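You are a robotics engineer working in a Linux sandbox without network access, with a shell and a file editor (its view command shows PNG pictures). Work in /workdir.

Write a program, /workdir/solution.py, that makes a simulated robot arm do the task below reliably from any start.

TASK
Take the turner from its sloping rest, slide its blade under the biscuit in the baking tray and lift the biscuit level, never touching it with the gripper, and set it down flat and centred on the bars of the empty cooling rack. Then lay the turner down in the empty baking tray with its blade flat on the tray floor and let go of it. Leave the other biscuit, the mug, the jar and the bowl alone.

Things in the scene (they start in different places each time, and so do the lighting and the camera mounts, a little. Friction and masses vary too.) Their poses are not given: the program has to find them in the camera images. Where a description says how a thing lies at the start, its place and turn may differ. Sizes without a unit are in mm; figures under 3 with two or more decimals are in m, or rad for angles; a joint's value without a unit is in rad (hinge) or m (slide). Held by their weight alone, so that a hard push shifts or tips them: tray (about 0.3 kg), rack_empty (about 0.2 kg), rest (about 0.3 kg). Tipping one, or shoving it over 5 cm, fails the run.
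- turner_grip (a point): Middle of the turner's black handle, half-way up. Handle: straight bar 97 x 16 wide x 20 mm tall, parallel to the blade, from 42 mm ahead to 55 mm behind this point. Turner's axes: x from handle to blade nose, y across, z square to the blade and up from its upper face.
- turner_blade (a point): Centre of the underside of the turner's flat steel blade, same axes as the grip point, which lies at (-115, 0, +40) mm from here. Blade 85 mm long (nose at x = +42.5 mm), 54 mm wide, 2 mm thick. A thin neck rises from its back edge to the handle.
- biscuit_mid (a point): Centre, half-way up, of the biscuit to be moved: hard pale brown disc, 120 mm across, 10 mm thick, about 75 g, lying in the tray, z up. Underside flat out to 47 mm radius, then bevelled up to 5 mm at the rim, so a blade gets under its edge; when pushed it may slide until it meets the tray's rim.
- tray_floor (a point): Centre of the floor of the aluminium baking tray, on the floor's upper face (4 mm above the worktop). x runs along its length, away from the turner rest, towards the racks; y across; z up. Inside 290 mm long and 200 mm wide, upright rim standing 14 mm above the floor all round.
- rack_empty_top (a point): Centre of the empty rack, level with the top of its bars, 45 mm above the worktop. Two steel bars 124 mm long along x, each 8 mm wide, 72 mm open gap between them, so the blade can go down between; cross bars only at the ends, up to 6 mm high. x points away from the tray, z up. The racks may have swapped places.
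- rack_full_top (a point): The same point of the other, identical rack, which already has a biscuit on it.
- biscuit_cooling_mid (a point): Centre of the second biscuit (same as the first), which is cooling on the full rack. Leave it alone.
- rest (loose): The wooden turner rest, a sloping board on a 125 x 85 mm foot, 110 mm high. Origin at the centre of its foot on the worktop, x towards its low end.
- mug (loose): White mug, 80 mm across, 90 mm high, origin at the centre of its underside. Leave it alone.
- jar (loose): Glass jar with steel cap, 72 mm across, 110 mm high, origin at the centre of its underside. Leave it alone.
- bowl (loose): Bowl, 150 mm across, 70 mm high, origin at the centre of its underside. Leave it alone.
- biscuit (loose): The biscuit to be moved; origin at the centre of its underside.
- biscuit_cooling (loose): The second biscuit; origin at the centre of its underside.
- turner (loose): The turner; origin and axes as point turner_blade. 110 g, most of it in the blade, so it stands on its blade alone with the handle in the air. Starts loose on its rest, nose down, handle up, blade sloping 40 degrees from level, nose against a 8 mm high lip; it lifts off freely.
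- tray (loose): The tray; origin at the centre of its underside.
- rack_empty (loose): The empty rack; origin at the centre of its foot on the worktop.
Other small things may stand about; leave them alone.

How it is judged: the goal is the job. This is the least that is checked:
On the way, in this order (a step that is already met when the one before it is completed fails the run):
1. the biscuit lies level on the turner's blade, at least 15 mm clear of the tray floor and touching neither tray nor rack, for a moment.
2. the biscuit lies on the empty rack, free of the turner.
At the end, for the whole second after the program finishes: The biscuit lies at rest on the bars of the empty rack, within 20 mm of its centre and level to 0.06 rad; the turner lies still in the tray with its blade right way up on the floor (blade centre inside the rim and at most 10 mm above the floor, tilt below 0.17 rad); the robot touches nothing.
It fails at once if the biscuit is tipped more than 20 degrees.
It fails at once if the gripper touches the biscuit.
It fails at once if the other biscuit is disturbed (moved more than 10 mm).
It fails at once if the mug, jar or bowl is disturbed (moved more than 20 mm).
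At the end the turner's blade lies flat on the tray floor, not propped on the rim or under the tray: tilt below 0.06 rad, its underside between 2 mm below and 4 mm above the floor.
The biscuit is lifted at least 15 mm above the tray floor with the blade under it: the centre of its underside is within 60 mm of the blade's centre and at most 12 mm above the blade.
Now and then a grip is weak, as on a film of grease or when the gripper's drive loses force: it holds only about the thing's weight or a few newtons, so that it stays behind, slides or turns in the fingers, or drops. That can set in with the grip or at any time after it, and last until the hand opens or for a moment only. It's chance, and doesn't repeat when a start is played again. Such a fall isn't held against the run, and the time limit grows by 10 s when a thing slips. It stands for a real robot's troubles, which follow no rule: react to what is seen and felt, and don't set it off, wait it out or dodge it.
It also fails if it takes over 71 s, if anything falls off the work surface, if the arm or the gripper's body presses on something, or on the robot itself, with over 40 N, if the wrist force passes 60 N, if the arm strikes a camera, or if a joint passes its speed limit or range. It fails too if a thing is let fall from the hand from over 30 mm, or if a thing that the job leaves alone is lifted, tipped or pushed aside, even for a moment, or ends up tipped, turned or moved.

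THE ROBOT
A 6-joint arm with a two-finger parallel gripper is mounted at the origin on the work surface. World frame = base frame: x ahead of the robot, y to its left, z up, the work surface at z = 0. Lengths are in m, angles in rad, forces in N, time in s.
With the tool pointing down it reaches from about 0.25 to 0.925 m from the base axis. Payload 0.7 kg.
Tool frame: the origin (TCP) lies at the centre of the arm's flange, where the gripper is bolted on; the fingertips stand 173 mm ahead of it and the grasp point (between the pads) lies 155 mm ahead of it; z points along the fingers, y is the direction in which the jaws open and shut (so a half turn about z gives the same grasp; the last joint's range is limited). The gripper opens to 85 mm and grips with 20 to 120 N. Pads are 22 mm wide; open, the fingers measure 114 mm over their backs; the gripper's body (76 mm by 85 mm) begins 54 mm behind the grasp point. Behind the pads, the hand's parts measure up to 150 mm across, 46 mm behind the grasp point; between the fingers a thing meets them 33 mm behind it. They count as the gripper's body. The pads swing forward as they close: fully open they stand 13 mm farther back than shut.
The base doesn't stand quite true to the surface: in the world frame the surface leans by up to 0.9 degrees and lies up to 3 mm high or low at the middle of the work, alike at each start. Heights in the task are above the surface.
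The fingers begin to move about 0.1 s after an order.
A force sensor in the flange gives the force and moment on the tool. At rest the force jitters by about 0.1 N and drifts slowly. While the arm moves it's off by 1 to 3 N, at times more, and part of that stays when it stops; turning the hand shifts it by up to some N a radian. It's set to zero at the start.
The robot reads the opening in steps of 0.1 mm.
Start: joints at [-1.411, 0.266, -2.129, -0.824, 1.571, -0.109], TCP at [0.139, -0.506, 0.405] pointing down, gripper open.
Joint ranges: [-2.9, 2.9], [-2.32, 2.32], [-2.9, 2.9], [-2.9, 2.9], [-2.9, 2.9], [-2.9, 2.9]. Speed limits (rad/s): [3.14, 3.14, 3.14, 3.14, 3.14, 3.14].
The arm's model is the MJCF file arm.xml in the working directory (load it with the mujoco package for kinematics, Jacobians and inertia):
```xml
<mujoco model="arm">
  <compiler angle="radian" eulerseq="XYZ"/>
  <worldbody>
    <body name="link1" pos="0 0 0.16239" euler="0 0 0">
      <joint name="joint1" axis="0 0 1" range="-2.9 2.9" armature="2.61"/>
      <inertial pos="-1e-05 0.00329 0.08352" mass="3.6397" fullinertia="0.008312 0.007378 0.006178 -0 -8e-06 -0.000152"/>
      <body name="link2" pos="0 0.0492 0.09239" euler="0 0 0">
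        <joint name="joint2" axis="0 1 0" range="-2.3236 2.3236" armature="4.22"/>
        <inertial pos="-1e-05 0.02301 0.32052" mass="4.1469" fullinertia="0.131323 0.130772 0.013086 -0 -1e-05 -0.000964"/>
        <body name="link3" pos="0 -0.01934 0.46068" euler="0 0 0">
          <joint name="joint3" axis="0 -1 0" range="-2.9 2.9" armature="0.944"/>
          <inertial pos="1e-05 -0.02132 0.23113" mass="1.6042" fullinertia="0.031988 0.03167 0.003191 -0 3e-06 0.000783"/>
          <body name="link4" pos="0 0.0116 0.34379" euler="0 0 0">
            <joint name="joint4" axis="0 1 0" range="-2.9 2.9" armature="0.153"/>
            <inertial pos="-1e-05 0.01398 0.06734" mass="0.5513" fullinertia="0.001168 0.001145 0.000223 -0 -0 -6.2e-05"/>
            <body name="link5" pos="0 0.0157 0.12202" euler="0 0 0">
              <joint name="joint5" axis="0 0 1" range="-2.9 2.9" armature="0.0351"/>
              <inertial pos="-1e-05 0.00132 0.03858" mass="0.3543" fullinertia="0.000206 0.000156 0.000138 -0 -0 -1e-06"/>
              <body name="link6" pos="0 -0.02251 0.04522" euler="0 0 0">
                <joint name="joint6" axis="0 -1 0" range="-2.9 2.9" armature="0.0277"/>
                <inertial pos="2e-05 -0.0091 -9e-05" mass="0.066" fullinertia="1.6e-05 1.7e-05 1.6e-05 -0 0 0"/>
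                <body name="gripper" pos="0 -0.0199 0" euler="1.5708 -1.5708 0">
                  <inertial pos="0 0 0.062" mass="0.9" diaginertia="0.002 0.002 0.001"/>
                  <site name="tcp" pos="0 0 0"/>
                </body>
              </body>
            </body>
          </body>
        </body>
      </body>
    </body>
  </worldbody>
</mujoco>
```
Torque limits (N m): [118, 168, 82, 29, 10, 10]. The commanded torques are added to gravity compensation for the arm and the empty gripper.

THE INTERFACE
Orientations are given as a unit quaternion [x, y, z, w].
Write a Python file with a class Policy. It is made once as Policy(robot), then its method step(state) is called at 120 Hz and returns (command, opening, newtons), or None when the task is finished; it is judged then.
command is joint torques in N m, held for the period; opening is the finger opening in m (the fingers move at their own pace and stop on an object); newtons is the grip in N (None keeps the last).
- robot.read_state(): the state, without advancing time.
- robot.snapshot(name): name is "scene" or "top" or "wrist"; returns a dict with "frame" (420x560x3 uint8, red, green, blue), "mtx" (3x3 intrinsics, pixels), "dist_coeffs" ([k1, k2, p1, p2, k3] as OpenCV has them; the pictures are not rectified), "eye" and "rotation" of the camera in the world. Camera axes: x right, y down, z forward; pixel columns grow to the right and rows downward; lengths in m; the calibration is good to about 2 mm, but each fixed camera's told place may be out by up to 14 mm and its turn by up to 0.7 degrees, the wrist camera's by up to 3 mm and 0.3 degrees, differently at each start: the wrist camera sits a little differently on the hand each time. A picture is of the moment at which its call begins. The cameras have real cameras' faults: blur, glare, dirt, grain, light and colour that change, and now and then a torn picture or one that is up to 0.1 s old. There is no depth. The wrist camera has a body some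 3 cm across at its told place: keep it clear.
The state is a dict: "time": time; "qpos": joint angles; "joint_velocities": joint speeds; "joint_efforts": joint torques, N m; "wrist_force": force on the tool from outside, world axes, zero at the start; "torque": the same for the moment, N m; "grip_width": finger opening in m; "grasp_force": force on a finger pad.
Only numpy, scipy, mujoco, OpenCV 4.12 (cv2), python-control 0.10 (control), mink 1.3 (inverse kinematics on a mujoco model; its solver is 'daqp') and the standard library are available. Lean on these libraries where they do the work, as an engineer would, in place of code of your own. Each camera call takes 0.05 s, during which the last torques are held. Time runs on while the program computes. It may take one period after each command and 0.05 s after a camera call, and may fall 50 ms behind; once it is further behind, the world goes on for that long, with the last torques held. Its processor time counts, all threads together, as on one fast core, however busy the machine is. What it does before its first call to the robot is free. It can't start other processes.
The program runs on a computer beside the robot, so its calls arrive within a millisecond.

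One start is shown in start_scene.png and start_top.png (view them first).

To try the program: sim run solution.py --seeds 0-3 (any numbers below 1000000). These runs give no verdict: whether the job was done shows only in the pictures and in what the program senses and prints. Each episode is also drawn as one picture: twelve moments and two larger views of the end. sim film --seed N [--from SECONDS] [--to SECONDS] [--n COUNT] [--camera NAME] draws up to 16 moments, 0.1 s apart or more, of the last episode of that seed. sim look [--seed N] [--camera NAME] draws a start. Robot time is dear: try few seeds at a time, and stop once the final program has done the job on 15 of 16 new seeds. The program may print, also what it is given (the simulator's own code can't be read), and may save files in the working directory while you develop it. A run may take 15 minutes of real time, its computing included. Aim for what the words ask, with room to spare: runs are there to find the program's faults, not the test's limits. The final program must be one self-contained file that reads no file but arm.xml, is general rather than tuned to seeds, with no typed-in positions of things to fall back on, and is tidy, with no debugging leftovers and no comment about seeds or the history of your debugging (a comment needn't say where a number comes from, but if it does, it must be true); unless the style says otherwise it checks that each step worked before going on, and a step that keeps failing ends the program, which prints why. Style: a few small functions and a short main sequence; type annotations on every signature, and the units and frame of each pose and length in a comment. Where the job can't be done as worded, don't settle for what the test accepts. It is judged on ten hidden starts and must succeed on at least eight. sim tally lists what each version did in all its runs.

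View /workdir/start_scene.png

View /workdir/start_top.png

```bash
cd /workdir; ls -la; cat arm.xml; sim --help; sim run --help; sim look --help; sim film --help; nproc; python -V
```

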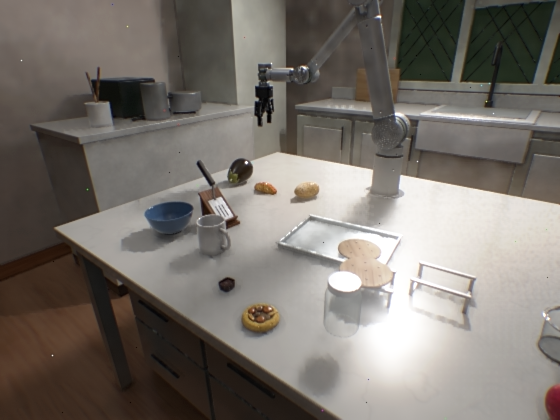

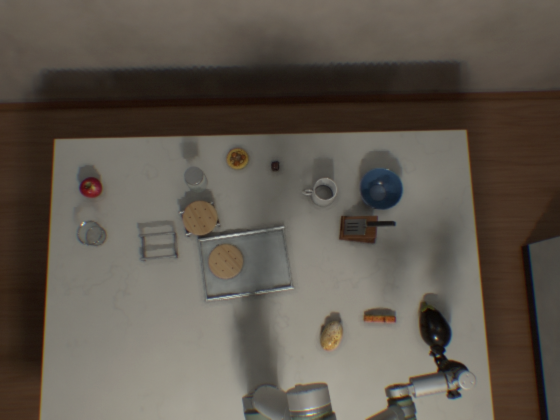

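```text
total 488
drwxr-xr-x  3 agent agent   4096 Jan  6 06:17 .
drwxr-xr-x 23 root  root    4096 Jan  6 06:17 ..
-rw-r--r--  1 agent agent   2065 Jan  1  1970 arm.xml
drwxr-xr-x  2 agent agent   4096 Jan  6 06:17 pics
-rw-r--r--  1 agent agent 252424 Jan  1  1970 start_scene.png
-rw-r--r--  1 agent agent 227240 Jan  1  1970 start_top.png
<mujoco model="arm">
  <compiler angle="radian" eulerseq="XYZ"/>
  <worldbody>
    <body name="link1" pos="0 0 0.16239" euler="0 0 0">
      <joint name="joint1" axis="0 0 1" range="-2.9 2.9" armature="2.61"/>
      <inertial pos="-1e-05 0.00329 0.08352" mass="3.6397" fullinertia="0.008312 0.007378 0.006178 -0 -8e-06 -0.000152"/>
      <body name="link2" pos="0 0.0492 0.09239" euler="0 0 0">
        <joint name="joint2" axis="0 1 0" range="-2.3236 2.3236" armature="4.22"/>
        <inertial pos="-1e-05 0.02301 0.32052" mass="4.1469" fullinertia="0.131323 0.130772 0.013086 -0 -1e-05 -0.000964"/>
        <body name="link3" pos="0 -0.01934 0.46068" euler="0 0 0">
          <joint name="joint3" axis="0 -1 0" range="-2.9 2.9" armature="0.944"/>
          <inertial pos="1e-05 -0.02132 0.23113" mass="1.6042" fullinertia="0.031988 0.03167 0.003191 -0 3e-06 0.000783"/>
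          <body name="link4" pos="0 0.0116 0.34379" euler="0 0 0">
            <joint name="joint4" axis="0 1 0" range="-2.9 2.9" armature="0.153"/>
            <inertial pos="-1e-05 0.01398 0.06734" mass="0.5513" fullinertia="0.001168 0.001145 0.000223 -0 -0 -6.2e-05"/>
            <body name="link5" pos="0 0.0157 0.12202" euler="0 0 0">
              <joint name="joint5" axis="0 0 1" range="-2.9 2.9" armature="0.0351"/>
              <inertial pos="-1e-05 0.00132 0.03858" mass="0.3543" fullinertia="0.000206 0.000156 0.000138 -0 -0 -1e-06"/>
              <body name="link6" pos="0 -0.02251 0.04522" euler="0 0 0">
                <joint name="joint6" axis="0 -1 0" range="-2.9 2.9" armature="0.0277"/>
                <inertial pos="2e-05 -0.0091 -9e-05" mass="0.066" fullinertia="1.6e-05 1.7e-05 1.6e-05 -0 0 0"/>
                <body name="gripper" pos="0 -0.0199 0" euler="1.5708 -1.5708 0">
                  <inertial pos="0 0 0.062" mass="0.9" diaginertia="0.002 0.002 0.001"/>
                  <site name="tcp" pos="0 0 0"/>
                </body>
              </body>
            </body>
          </body>
        </body>
      </body>
    </body>
  </worldbody>
</mujoco>usage: sim [-h] {run,look,film,tally} ...

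positional arguments:
  {run,look,film,tally}

options:
  -h, --help            show this help message and exit
usage: sim run [-h] [--seeds SEEDS] [--film] program

positional arguments:
  program

options:
  -h, --help     show this help message and exit
  --seeds SEEDS
  --film
usage: sim look [-h] [--seed SEED] [--camera CAMERA]

options:
  -h, --help       show this help message and exit
  --seed SEED
  --camera CAMERA
usage: sim film [-h] [--seed SEED] [--from START] [--to STOP] [--n N]
                [--camera CAMERA]

options:
  -h, --help       show this help message and exit
  --seed SEED
  --from START
  --to STOP
  --n N
  --camera CAMERA
4
Python 3.13.15
```

```bash
cd /workdir; for s in 0 1 2 3 4 5; do sim look --seed $s --camera top; done; sim look --seed 0 --camera wrist; sim look --seed 0; ls -la pics; sim tally
```

```text
picture: /workdir/pics/look_1.png
picture: /workdir/pics/look_2.png
picture: /workdir/pics/look_3.png
picture: /workdir/pics/look_4.png
picture: /workdir/pics/look_5.png
picture: /workdir/pics/look_6.png
picture: /workdir/pics/look_7.png
picture: /workdir/pics/look_8.png
total 1960
drwxr-xr-x 2 agent agent   4096 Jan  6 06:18 .
drwxr-xr-x 3 agent agent   4096 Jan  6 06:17 ..
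-rw-r--r-- 1 agent agent 197193 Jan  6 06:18 look_1.png
-rw-r--r-- 1 agent agent 191864 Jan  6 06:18 look_2.png
-rw-r--r-- 1 agent agent 318814 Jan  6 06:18 look_3.png
-rw-r--r-- 1 agent agent 235717 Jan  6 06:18 look_4.png
-rw-r--r-- 1 agent agent 192430 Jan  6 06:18 look_5.png
-rw-r--r-- 1 agent agent 195940 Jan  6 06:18 look_6.png
-rw-r--r-- 1 agent agent 272264 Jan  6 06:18 look_7.png
-rw-r--r-- 1 agent agent 382698 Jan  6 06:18 look_8.png
no runs yet
```

```bash
cd /workdir; python -c "
import cv2,numpy as np
im=[cv2.imread(f'pics/look_{i}.png') for i in range(1,9)]
print([i.shape for i in im])
cv2.imwrite('m.png',np.vstack([np.hstack(im[0:3]),np.hstack(im[3:6])]))
"
```

View /workdir/m.png

View /workdir/pics/look_7.png

View /workdir/pics/look_8.png

```text
[(420, 560, 3), (420, 560, 3), (420, 560, 3), (420, 560, 3), (420, 560, 3), (420, 560, 3), (420, 560, 3), (420, 560, 3)]
```

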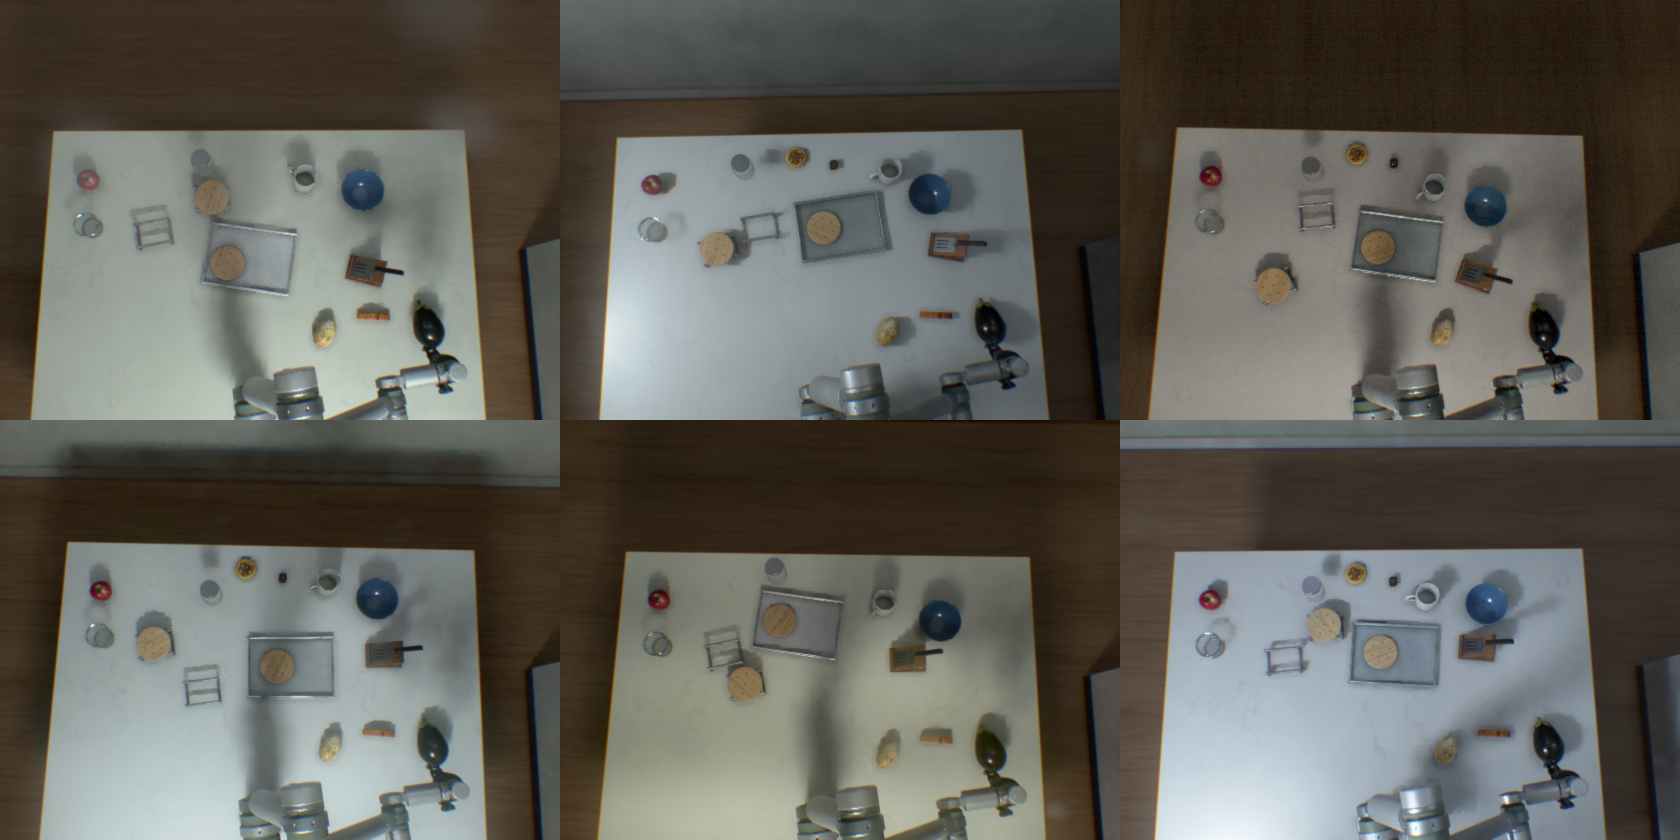

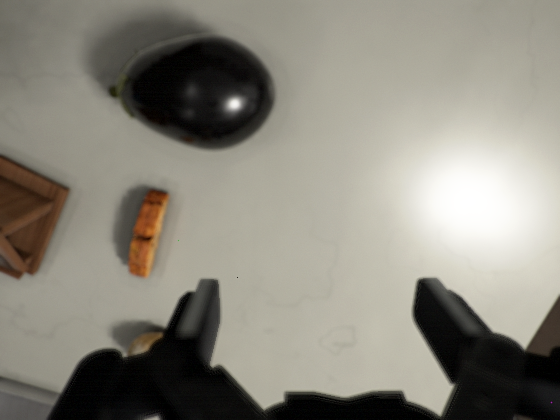

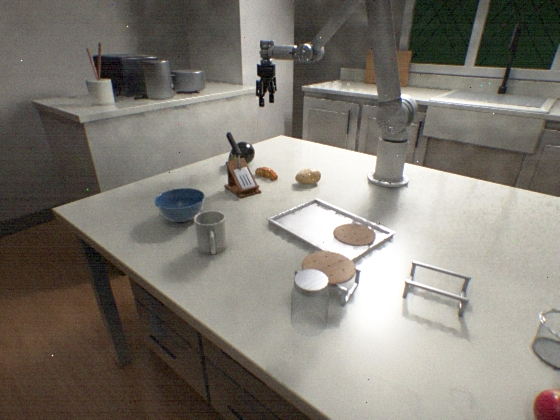

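```bash
mkdir -p /workdir/dev/data; cd /workdir; cat > dev/survey.py <<'E'
import numpy as np, mujoco, mink, pickle, time, os
from scipy.spatial.transform import Rotation as Rot
DT=1/120
def pose(p,R):
    T=np.eye(4);T[:3,:3]=R;T[:3,3]=p;return T
class Policy:
    def __init__(s,robot):
        s.m=mujoco.MjModel.from_xml_path('arm.xml');s.d=mujoco.MjData(s.m);s.m.opt.gravity[:]=0
        s.cfg=mink.Configuration(s.m);s.task=mink.FrameTask('tcp','site',1.,1.)
        s.r=robot;s.st=robot.read_state();s.q=np.array(s.st['qpos']);s.v=np.zeros(6);s.a=np.zeros(6);s.I=np.zeros(6)
        s.log=[];s.pics=[];s.g=s.main();s.open=.085
    def fk(s,q):
        s.d.qpos[:]=q;mujoco.mj_kinematics(s.m,s.d);return pose(s.d.site_xpos[0],s.d.site_xmat[0].reshape(3,3))
    def ik(s,T):
        s.cfg.update(s.q);s.task.set_target(mink.SE3.from_matrix(T))
        for _ in range(2): s.cfg.integrate_inplace(mink.solve_ik(s.cfg,[s.task],1.,'daqp',1e-9,limits=[]),1.)
        return s.cfg.q
    def move(s,T,dur):
        A=s.fk(s.q);w=Rot.from_matrix(T[:3,:3]@A[:3,:3].T).as_rotvec();n=int(dur/DT)
        for i in range(1,n+1):
            u=i/n;u=u**3*(10-15*u+6*u*u)
            q=s.ik(pose(A[:3,3]+u*(T[:3,3]-A[:3,3]),Rot.from_rotvec(w*u).as_matrix()@A[:3,:3]))
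            v=(q-s.q)/DT;s.a=(v-s.v)/DT;s.v=v;s.q=q
            yield
        s.v=np.zeros(6);s.a=np.zeros(6)
    def wait(s,t):
        for _ in range(int(t/DT)):yield
    def snap(s,n):
        p=s.r.snapshot(n);p['name']=n;p['T']=s.fk(s.st['qpos']);s.pics.append(p);yield
        yield from s.wait(.1)
    def main(s):
        print(s.st);print(s.fk(s.q))
        yield
        for n in('top','scene','wrist','top'):yield from s.snap(n)
        p=s.pics[2];C=np.linalg.inv(p['T'])@pose(p['eye'],p['rotation']);print(C.round(4))
        for p in s.pics[:3]:print({k:v for k,v in p.items() if k!='frame'})
        sg=np.sign(C[0,3])
        def down(yaw):
            x=sg*np.array([np.cos(yaw),np.sin(yaw),0]);z=np.array([0,0,-1.]);return np.c_[x,np.cross(z,x),z]
        yield from s.move(pose([.4,-.4,.45],down(0)),1.6)
        for P in([.5,-.38,.42],[.52,-.1,.40],[.52,.05,.36],[.52,.27,.38]):
            yield from s.move(pose(P,down(np.pi/2)),1.5);yield from s.wait(.3);yield from s.snap('wrist')
        s.open=0
        yield from s.wait(1.);yield from s.snap('wrist')
        pickle.dump((s.pics,s.log),open(f'dev/data/survey_{time.time_ns()}.pkl','wb'))
    def step(s,st):
        s.st=st
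        try:next(s.g)
        except StopIteration:return None
        q=np.array(st['qpos']);v=np.array(st['joint_velocities'])
        s.d.qpos[:]=q;s.d.qvel[:]=v;mujoco.mj_forward(s.m,s.d);M=np.zeros((6,6));mujoco.mj_fullM(s.m,s.d,M) if not hasattr(s.d,'qM') else mujoco.mj_fullM(s.m,M,s.d.qM)
        e=s.q-s.v*DT-q;s.I+=e*DT
        tau=M@(s.a+700*e+45*(s.v-v)+3000*s.I)+s.d.qfrc_bias
        s.log.append(np.r_[st['time'],q,v,e,tau,st['wrist_force'],st['torque'],st['grip_width'],s.v,s.a,st['joint_efforts']])
        return tau,s.open,60
E
python -c "
import mujoco;print(mujoco.__version__, mujoco.mj_fullM.__doc__)"; time sim run dev/survey.py --seeds 0
```

```text
3.10.0 mj_fullM(m: mujoco._structs.MjModel, d: mujoco._structs.MjData, dst: typing.Annotated[numpy.typing.NDArray[numpy.float64], "[m, n]", "flags.writeable", "flags.c_contiguous"]) -> None

Convert sparse inertia matrix into full (i.e. dense) matrix.

seed 0: stopped at 0.00 s: the program stopped with an error, or used up its computing time (0.0 s)
  peaks (forces smoothed over 0.04 s; joint_speed as a share of its limit): {'wrist_N': 0.0, 'joint_speed': 0.0}
  printed:
    Traceback (most recent call last):
      File "/workdir/dev/survey.py", line 51, in step
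        s.d.qpos[:]=q;s.d.qvel[:]=v;mujoco.mj_forward(s.m,s.d);M=np.zeros((6,6));mujoco.mj_fullM(s.m,s.d,M) if not hasattr(s.d,'qM') else mujoco.mj_fullM(s.m,M,s.d.qM)
                                                                                                                                          ~~~~~~~~~~~~~~~^^^^^^^^^^^^^^
    TypeError: mj_fullM(): incompatible function arguments. The following argument types are supported:
        1. (m: mujoco._structs.MjModel, d: mujoco._structs.MjData, dst: typing.Annotated[numpy.typing.NDArray[numpy.float64], "[m, n]", "flags.writeable", "flags.c_contiguous"]) -> None
    
    Invoked with: <mujoco._structs.MjModel object at 0x7f331c9e0670>, array([[0., 0., 0., 0., 0., 0.],
           [0., 0., 0., 0., 0., 0.],
           [0., 0., 0., 0., 0., 0.],
           [0., 0., 0., 0., 0., 0.],
           [0., 0., 0., 0., 0., 0.],
           [0., 0., 0., 0., 0., 0.]]), array([ 3.29272181e+00,  5.55423646e+00, -1.12747860e-01,  1.50214843e+00,
           -2.98966887e-01, -3.39959346e-02,  2.04899301e-01, -1.35736154e-01,
            1.24059166e-01,  5.48324390e-03,  4.71318673e-02,  2.79568760e-07,
           -7.03148853e-07,  9.21671955e-07,  4.98677570e-02,  2.87170006e-02,
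            1.93920540e-07, -3.67957378e-08,  2.55899399e-07,  1.30506150e-07,
           -1.01388159e-03])
    {'time': 0.0, 'qpos': array([-1.41109451,  0.26620089, -2.12906093, -0.82312232,  1.57080534,
           -0.10910612]), 'joint_velocities': array([ 5.73731683e-04, -3.31520085e-04, -1.15806243e-03, -4.81249105e-04,
           -9.55628848e-04, -3.66250953e-05]), 'joint_efforts': array([-2.09299211e-01, -1.66052201e+01,  9.18790249e+00, -2.55641174e+00,
           -1.82605401e-02,  1.41127054e-02]), 'wrist_force': array([0., 0., 0.]), 'torque': array([-4.90049063e-05, -6.89514688e-04,  4.17094606e-04]), 'grasp_force': 0.0, 'grip_width': 0.085408}
    [[ 2.65578695e-01 -9.64089164e-01 -2.01154577e-04  1.39409906e-01]
     [-9.64088262e-01 -2.65578724e-01  1.32849534e-03 -5.06059357e-01]
     [-1.33421034e-03 -1.58889292e-04 -9.99999097e-01  4.04193545e-01]
     [ 0.00000000e+00  0.00000000e+00  0.00000000e+00  1.00000000e+00]]
1 run

real	0m1.217s
user	0m0.041s
sys	0m0.016s
```

```bash
cd /workdir; sed -i "s/ if not hasattr(s.d,'qM') else mujoco.mj_fullM(s.m,M,s.d.qM)//" dev/survey.py; time sim run dev/survey.py --seeds 0
```

```text
seed 0: stopped at 0.64 s: the program stopped with an error, or used up its computing time (0.64 s)
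  peaks (forces smoothed over 0.04 s; joint_speed as a share of its limit): {'wrist_N': 0.03, 'joint_speed': 0.0}
  printed:
    Traceback (most recent call last):
      File "/workdir/dev/survey.py", line 48, in step
        try:next(s.g)
            ~~~~^^^^^
      File "/workdir/dev/survey.py", line 35, in main
        p=s.pics[2];C=np.linalg.inv(p['T'])@pose(p['eye'],p['rotation']);print(C.round(4))
                                            ~~~~^^^^^^^^^^^^^^^^^^^^^^^^
      File "/workdir/dev/survey.py", line 5, in pose
        T=np.eye(4);T[:3,:3]=R;T[:3,3]=p;return T
                    ~^^^^^^^
    ValueError: could not broadcast input array from shape (4,) into shape (3,3)
    {'time': 0.0, 'qpos': array([-1.41109451,  0.26620089, -2.12906093, -0.82312232,  1.57080534,
           -0.10910612]), 'joint_velocities': array([ 5.73731683e-04, -3.31520085e-04, -1.15806243e-03, -4.81249105e-04,
           -9.55628848e-04, -3.66250953e-05]), 'joint_efforts': array([-2.09299211e-01, -1.66052201e+01,  9.18790249e+00, -2.55641174e+00,
           -1.82605401e-02,  1.41127054e-02]), 'wrist_force': array([0., 0., 0.]), 'torque': array([-4.90049063e-05, -6.89514688e-04,  4.17094606e-04]), 'grasp_force': 0.0, 'grip_width': 0.085408}
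    [[ 2.65578695e-01 -9.64089164e-01 -2.01154577e-04  1.39409906e-01]
     [-9.64088262e-01 -2.65578724e-01  1.32849534e-03 -5.06059357e-01]
     [-1.33421034e-03 -1.58889292e-04 -9.99999097e-01  4.04193545e-01]
     [ 0.00000000e+00  0.00000000e+00  0.00000000e+00  1.00000000e+00]]
seed 0 drawn, picture: /workdir/pics/film_2_0.png
1 run

real	0m7.484s
user	0m0.043s
sys	0m0.012s
```

```bash
cd /workdir; sed -i "s/p\['name'\]=n;/p['name']=n;p['rotation']=Rot.from_quat(p['rotation']).as_matrix();/" dev/survey.py; time sim run dev/survey.py --seeds 0
```

```text
seed 0: ran (12.53 s)
  peaks (forces smoothed over 0.04 s; joint_speed as a share of its limit): {'wrist_N': 0.81, 'joint_speed': 0.56}
  printed:
    {'time': 0.0, 'qpos': array([-1.41109451,  0.26620089, -2.12906093, -0.82312232,  1.57080534,
           -0.10910612]), 'joint_velocities': array([ 5.73731683e-04, -3.31520085e-04, -1.15806243e-03, -4.81249105e-04,
           -9.55628848e-04, -3.66250953e-05]), 'joint_efforts': array([-2.09299211e-01, -1.66052201e+01,  9.18790249e+00, -2.55641174e+00,
           -1.82605401e-02,  1.41127054e-02]), 'wrist_force': array([0., 0., 0.]), 'torque': array([-4.90049063e-05, -6.89514688e-04,  4.17094606e-04]), 'grasp_force': 0.0, 'grip_width': 0.085408}
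    [[ 2.65578695e-01 -9.64089164e-01 -2.01154577e-04  1.39409906e-01]
     [-9.64088262e-01 -2.65578724e-01  1.32849534e-03 -5.06059357e-01]
     [-1.33421034e-03 -1.58889292e-04 -9.99999097e-01  4.04193545e-01]
     [ 0.00000000e+00  0.00000000e+00  0.00000000e+00  1.00000000e+00]]
    [[-5.000e-04 -9.453e-01 -3.263e-01  8.420e-02]
     [ 1.000e+00 -3.000e-04 -6.000e-04 -1.650e-02]
     [ 5.000e-04 -3.263e-01  9.453e-01  3.030e-02]
     [ 0.000e+00  0.000e+00  0.000e+00  1.000e+00]]
    {'mtx': array([[536.57333333,   0.        , 274.61166667],
           [  0.        , 536.445     , 212.055     ],
           [  0.        ,   0.        ,   1.        ]]), 'dist_coeffs': array([0., 0., 0., 0., 0.]), 'eye': array([ 0.26783604, -0.06076562,  1.86423627]), 'rotation': array([[-0.01294698, -0.97947332,  0.20115763],
           [-0.99990409,  0.01367142,  0.00221247],
           [-0.00491717, -0.2011097 , -0.97955638]]), 'name': 'top', 'T': array([[ 2.65573015e-01, -9.64090729e-01, -1.98739371e-04,
             1.39410359e-01],
           [-9.64089815e-01, -2.65573039e-01,  1.33800539e-03,
            -5.06057316e-01],
           [-1.34273841e-03, -1.63735521e-04, -9.99999085e-01,
             4.04189749e-01],
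           [ 0.00000000e+00,  0.00000000e+00,  0.00000000e+00,
             1.00000000e+00]])}
    {'mtx': array([[342.83375,   0.     , 279.4825 ],
           [  0.     , 342.37875, 208.345  ],
           [  0.     ,   0.     ,   1.     ]]), 'dist_coeffs': array([-0.05131,  0.06301, -0.00028,  0.00131, -0.0217 ]), 'eye': array([1.22701636, 0.46057425, 0.53206129]), 'rotation': array([[-0.63441772,  0.35493953, -0.68668194],
           [ 0.77292933,  0.30245349, -0.55776531],
           [ 0.00971639, -0.88461281, -0.46622502]]), 'name': 'scene', 'T': array([[ 2.65570795e-01, -9.64091340e-01, -2.01586389e-04,
             1.39409908e-01],
           [-9.64090431e-01, -2.65570824e-01,  1.33323577e-03,
            -5.06058186e-01],
           [-1.33889652e-03, -1.59720975e-04, -9.99999091e-01,
             4.04191699e-01],
           [ 0.00000000e+00,  0.00000000e+00,  0.00000000e+00,
             1.00000000e+00]])}
    {'mtx': array([[344.28625,   0.     , 277.84625],
           [  0.     , 343.76125, 206.6825 ],
           [  0.     ,   0.     ,   1.     ]]), 'dist_coeffs': array([-0.05395,  0.05936, -0.00029,  0.0005 , -0.01968]), 'eye': array([ 0.17767474, -0.58281822,  0.3737365 ]), 'rotation': array([[-9.64215748e-01, -2.50681231e-01, -8.62954885e-02],
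           [-2.65118128e-01,  9.10959352e-01,  3.16014933e-01],
           [-6.07330090e-04,  3.27585074e-01, -9.44821491e-01]]), 'name': 'wrist', 'T': array([[ 2.65572084e-01, -9.64090984e-01, -2.05370593e-04,
             1.39410649e-01],
           [-9.64090067e-01, -2.65572116e-01,  1.33957355e-03,
            -5.06057573e-01],
           [-1.34601149e-03, -1.57757591e-04, -9.99999082e-01,
             4.04188780e-01],
           [ 0.00000000e+00,  0.00000000e+00,  0.00000000e+00,
             1.00000000e+00]])}
seed 0 drawn, picture: /workdir/pics/film_3_0.png
1 run

real	0m31.134s
user	0m0.053s
sys	0m0.018s
```

```bash
cd /workdir; cat > dev/v.py <<'E'
import pickle,glob,cv2,numpy as np
np.set_printoptions(precision=4,suppress=True,linewidth=200)
pics,log=pickle.load(open(sorted(glob.glob('dev/data/survey*'))[-1],'rb'))
im=[p['frame'][...,::-1] for p in pics[3:]]
cv2.imwrite('m.png',np.vstack([np.hstack(im[0:3]),np.hstack(im[3:6])]))
for p in pics:
    if p['name']=='wrist':print((np.linalg.inv(p['T'])@np.r_[p['eye'],1]))
L=np.array(log)
import matplotlib;matplotlib.use('Agg');import matplotlib.pyplot as P
f,a=P.subplots(6,figsize=(14,14))
for x,(i,j) in zip(a,[(13,19),(19,25),(7,13),(25,28),(28,31),(31,32)]):x.plot(L[:,0],L[:,i:j]);x.grid()
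f.tight_layout();f.savefig('p.png')
E
python dev/v.py
```

View /workdir/m.png

```text
[ 0.0842 -0.0165  0.0303  1.    ]
[ 0.0842 -0.0165  0.0303  1.    ]
[ 0.0842 -0.0165  0.0303  1.    ]
[ 0.0842 -0.0165  0.0303  1.    ]
[ 0.0842 -0.0165  0.0303  1.    ]
[ 0.0842 -0.0165  0.0303  1.    ]
```

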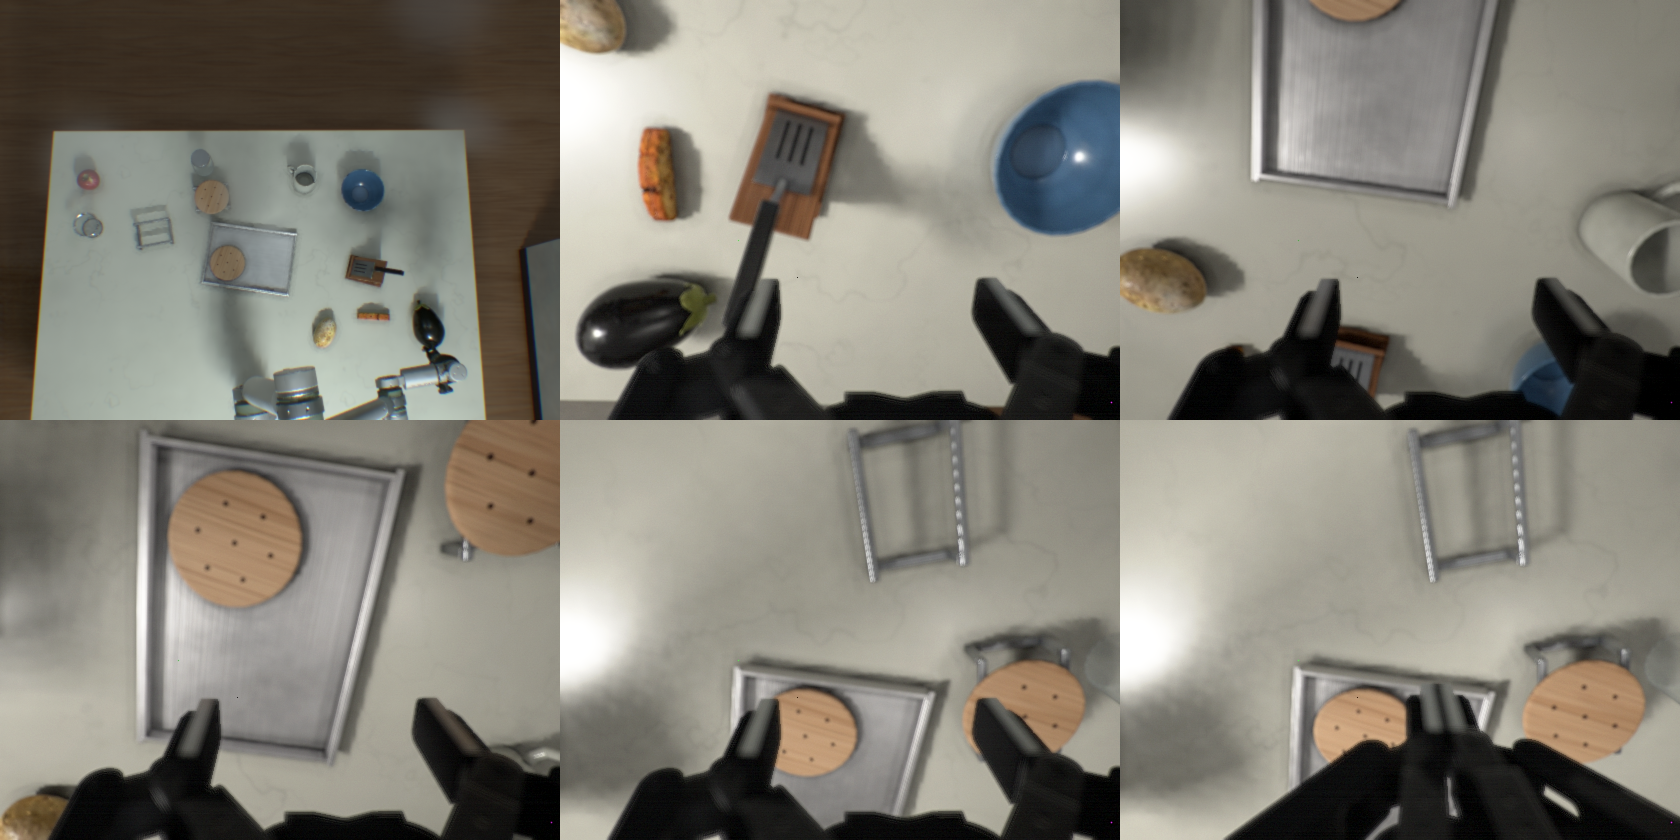

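View /workdir/p.png

```bash
cd /workdir; for s in $(seq 6 35); do sim look --seed $s --camera top; done | tail -1; python -c "
import cv2,numpy as np
im=[cv2.imread(f'pics/look_{i}.png')[110:360,90:470] for i in range(9,39)]
cv2.imwrite('m.png',np.vstack([np.hstack(im[5*k:5*k+5]) for k in range(6)]))
"
```

View /workdir/m.png

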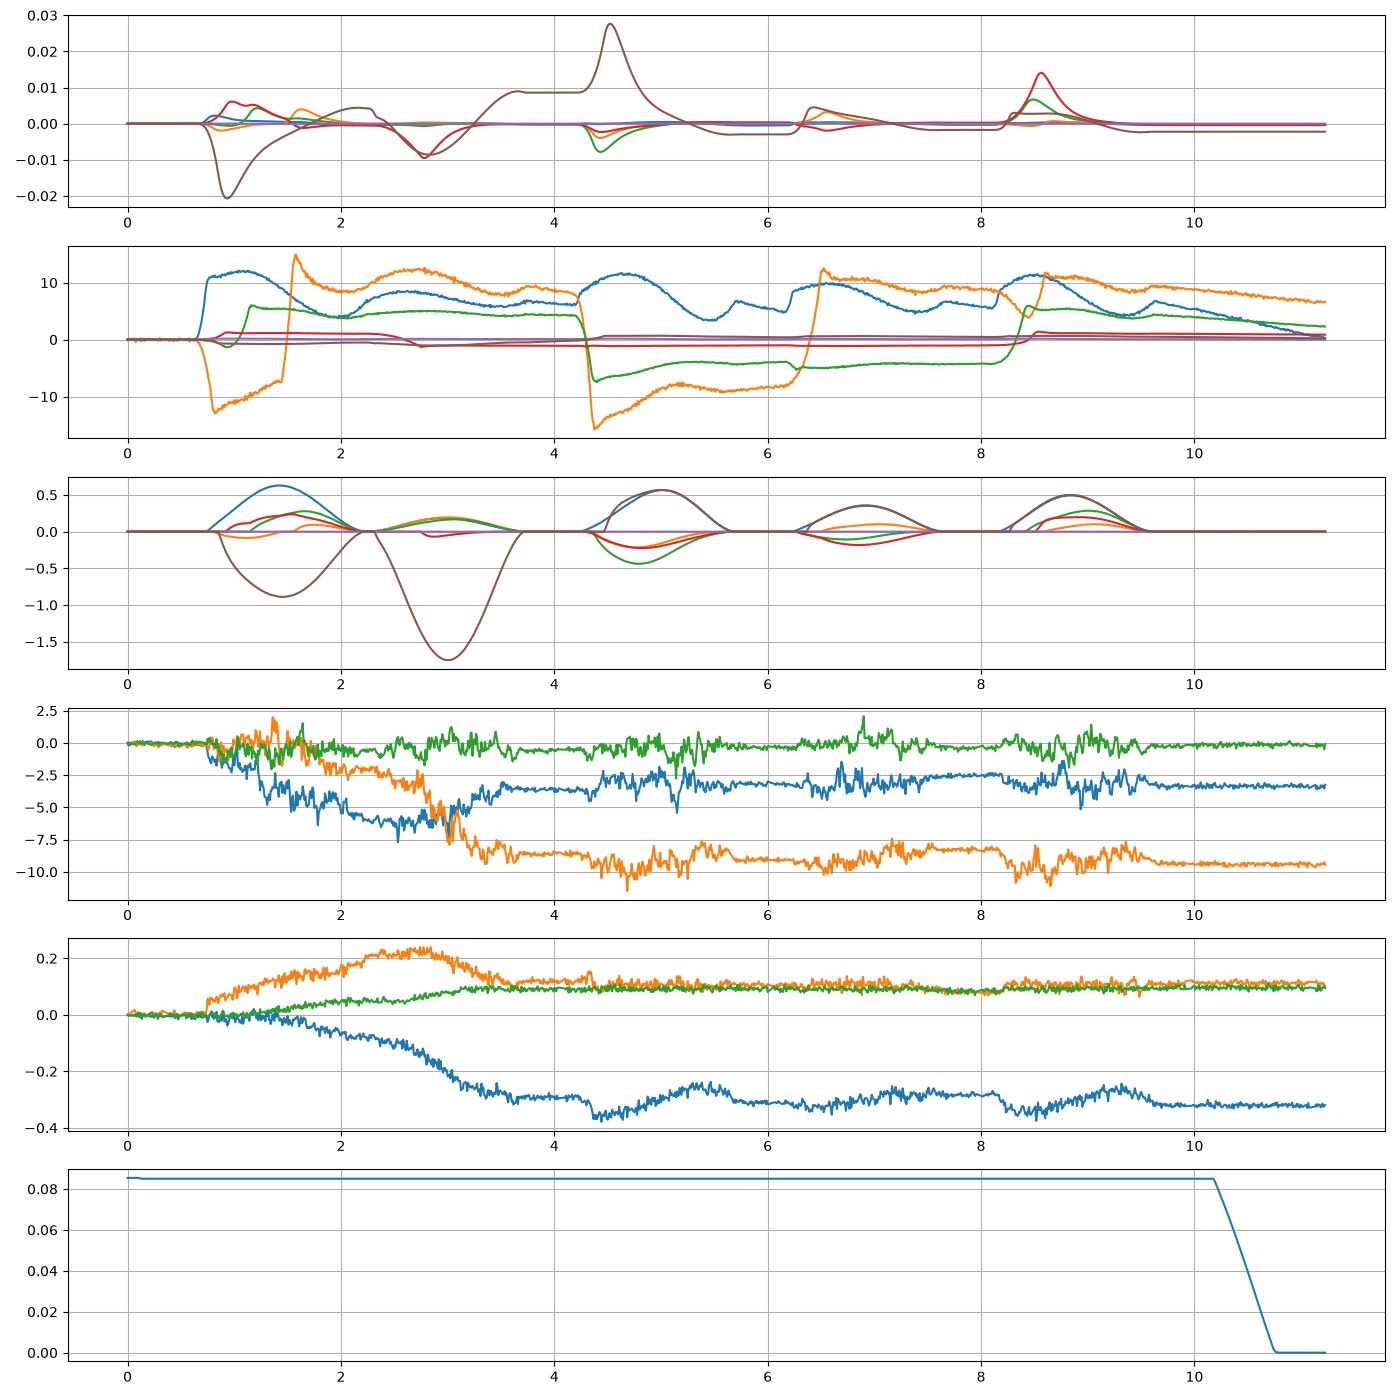

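```text
picture: /workdir/pics/look_38.png
```

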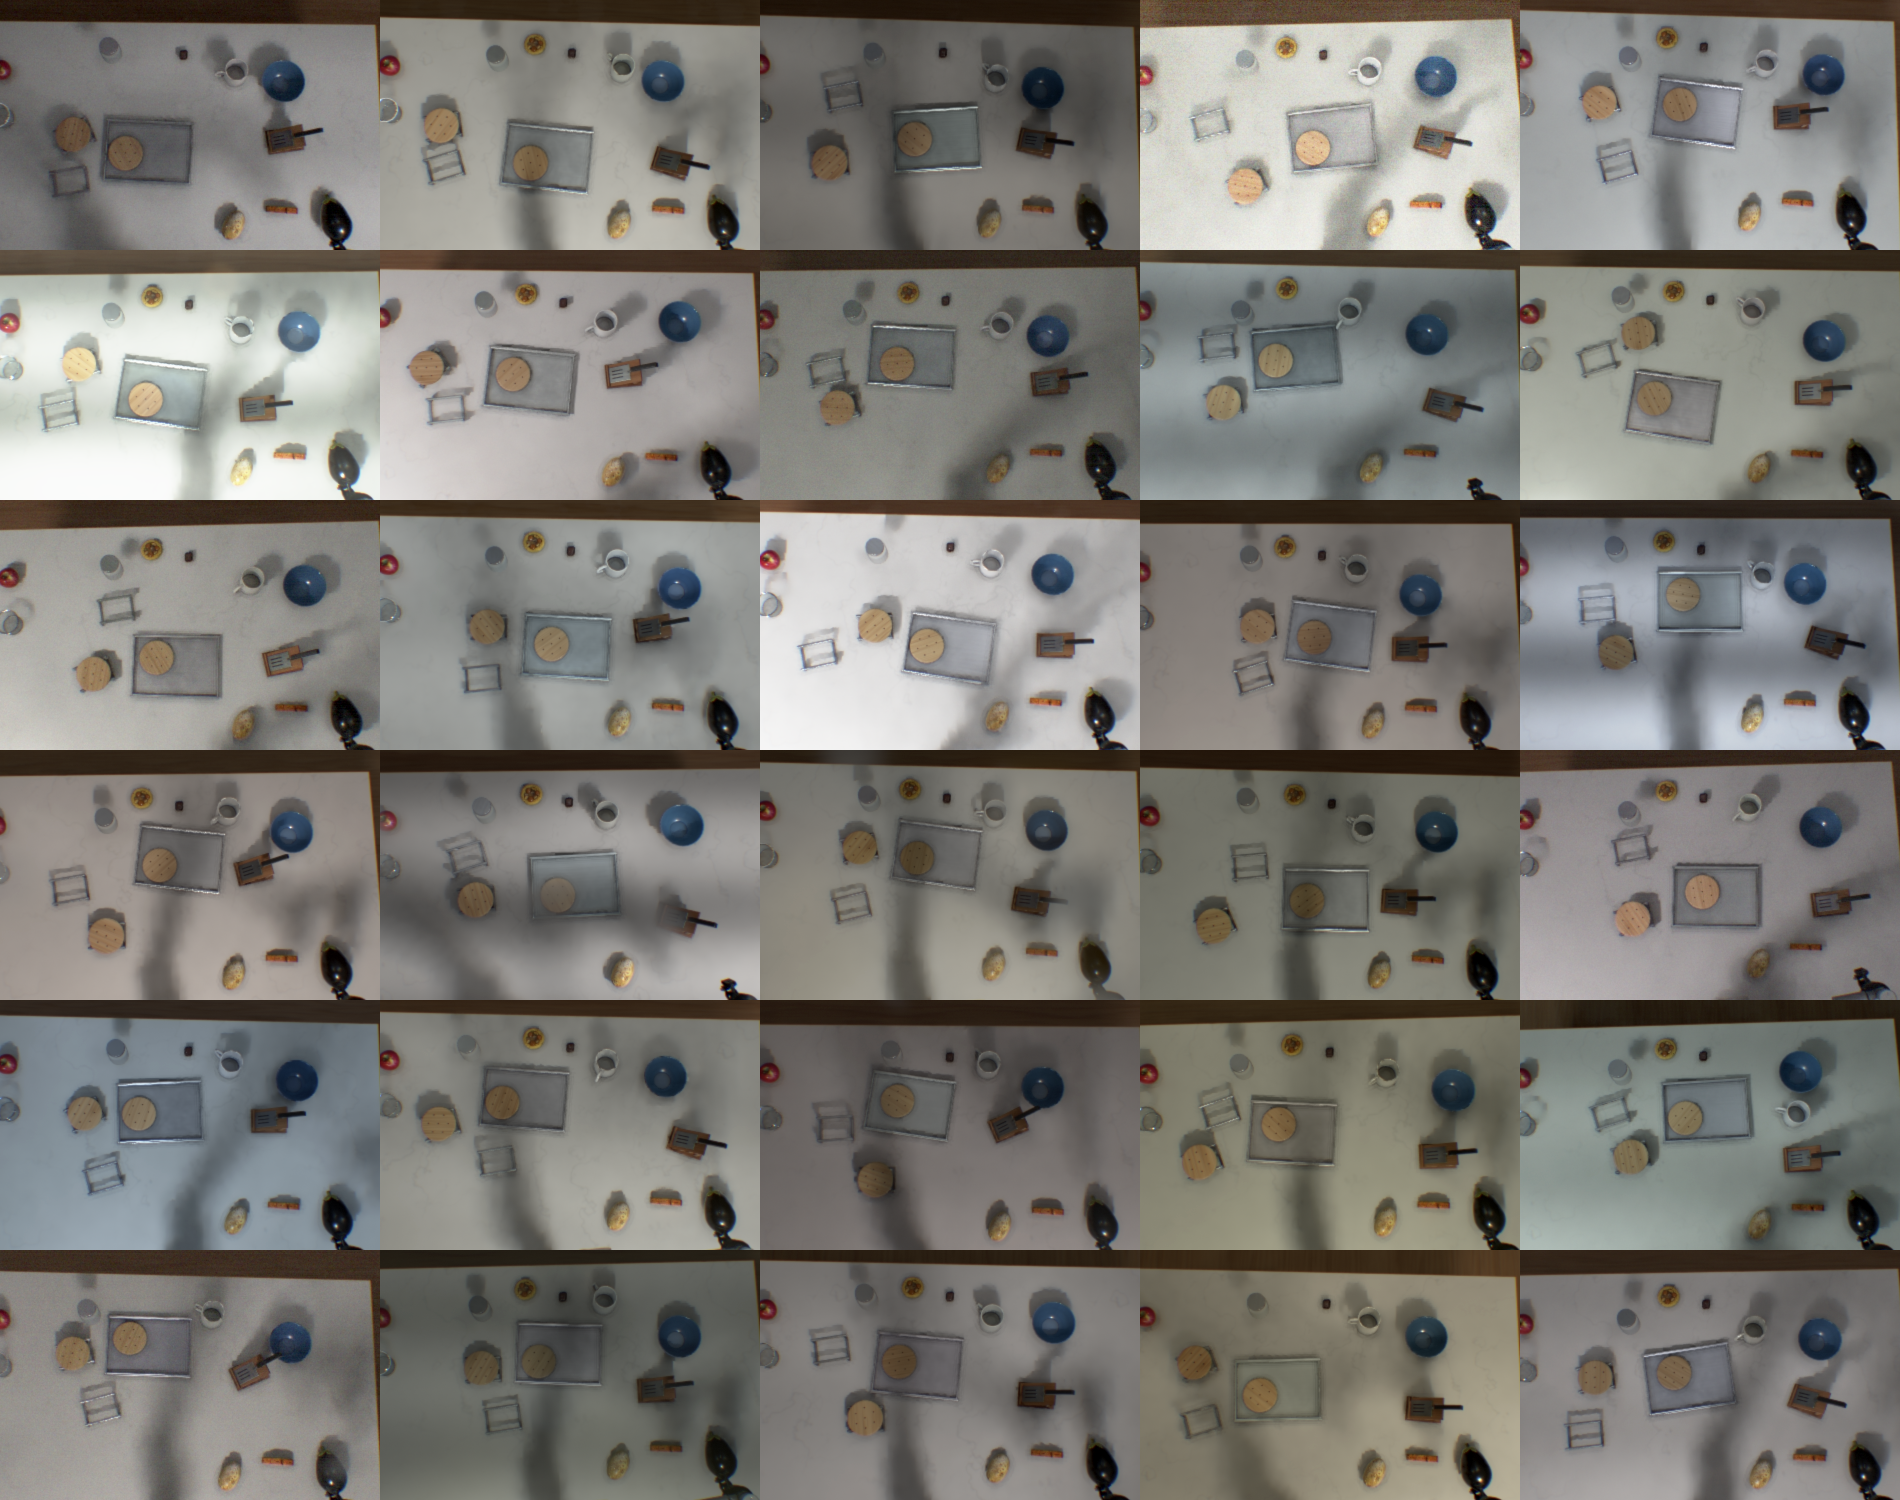

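```bash
cd /workdir; cat > dev/id.py <<'E'
import pickle,glob,cv2,numpy as np,mujoco
from scipy.signal import savgol_filter as sg
np.set_printoptions(precision=3,suppress=True,linewidth=200)
pics,log=pickle.load(open(sorted(glob.glob('dev/data/survey*'))[-1],'rb'))
L=np.array(log);m=mujoco.MjModel.from_xml_path('arm.xml');d=mujoco.MjData(m)
print(np.unique(np.diff(L[:,0]).round(4),return_counts=True))
v=L[:,7:13];a=sg(v,9,2,deriv=1,delta=1/120,axis=0);R=[];G=[]
for l,aa in zip(L,a):
    d.qpos[:]=l[1:7];d.qvel[:]=0;mujoco.mj_forward(m,d);g=d.qfrc_bias.copy();d.qvel[:]=l[7:13];mujoco.mj_forward(m,d);M=np.zeros((6,6));mujoco.mj_fullM(m,d,M)
    R.append(l[19:25]-M@aa-d.qfrc_bias+g);G.append(g)
R=np.array(R);G=np.array(G);print(M)
import matplotlib;matplotlib.use('Agg');import matplotlib.pyplot as P
f,ax=P.subplots(3,3,figsize=(16,12));ax=ax.ravel()
for j in range(6):ax[j].scatter(v[:,j],R[:,j],c=G[:,j],s=4);ax[j].grid()
eff=L[:,44:50]-G
for k,j in enumerate([1,3,5]):
    s=slice(440,520);ax[6+k].plot(L[s,19+j],'.-');ax[6+k].plot(eff[s,j],'.-')
f.tight_layout();f.savefig('p.png')
def up(i,x,y,w,h,k):return cv2.resize(pics[i]['frame'][y:y+h,x:x+w,::-1],None,fx=k,fy=k,interpolation=cv2.INTER_CUBIC)
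cv2.imwrite('m.png',np.hstack([up(4,140,80,170,260,3),up(7,270,0,170,260,3),up(6,120,0,170,260,3)]))
E
python dev/id.py
```

View /workdir/p.png

View /workdir/m.png

```text
(array([0.008, 0.008, 0.058, 0.058]), array([856, 428,   6,   3]))
[[ 3.524 -0.105 -0.034  0.005  0.056 -0.001]
 [-0.105  5.704 -0.374  0.142  0.    -0.   ]
 [-0.034 -0.374  1.501 -0.135 -0.    -0.   ]
 [ 0.005  0.142 -0.135  0.205  0.     0.   ]
 [ 0.056  0.    -0.     0.     0.047  0.   ]
 [-0.001 -0.    -0.     0.     0.     0.029]]
```

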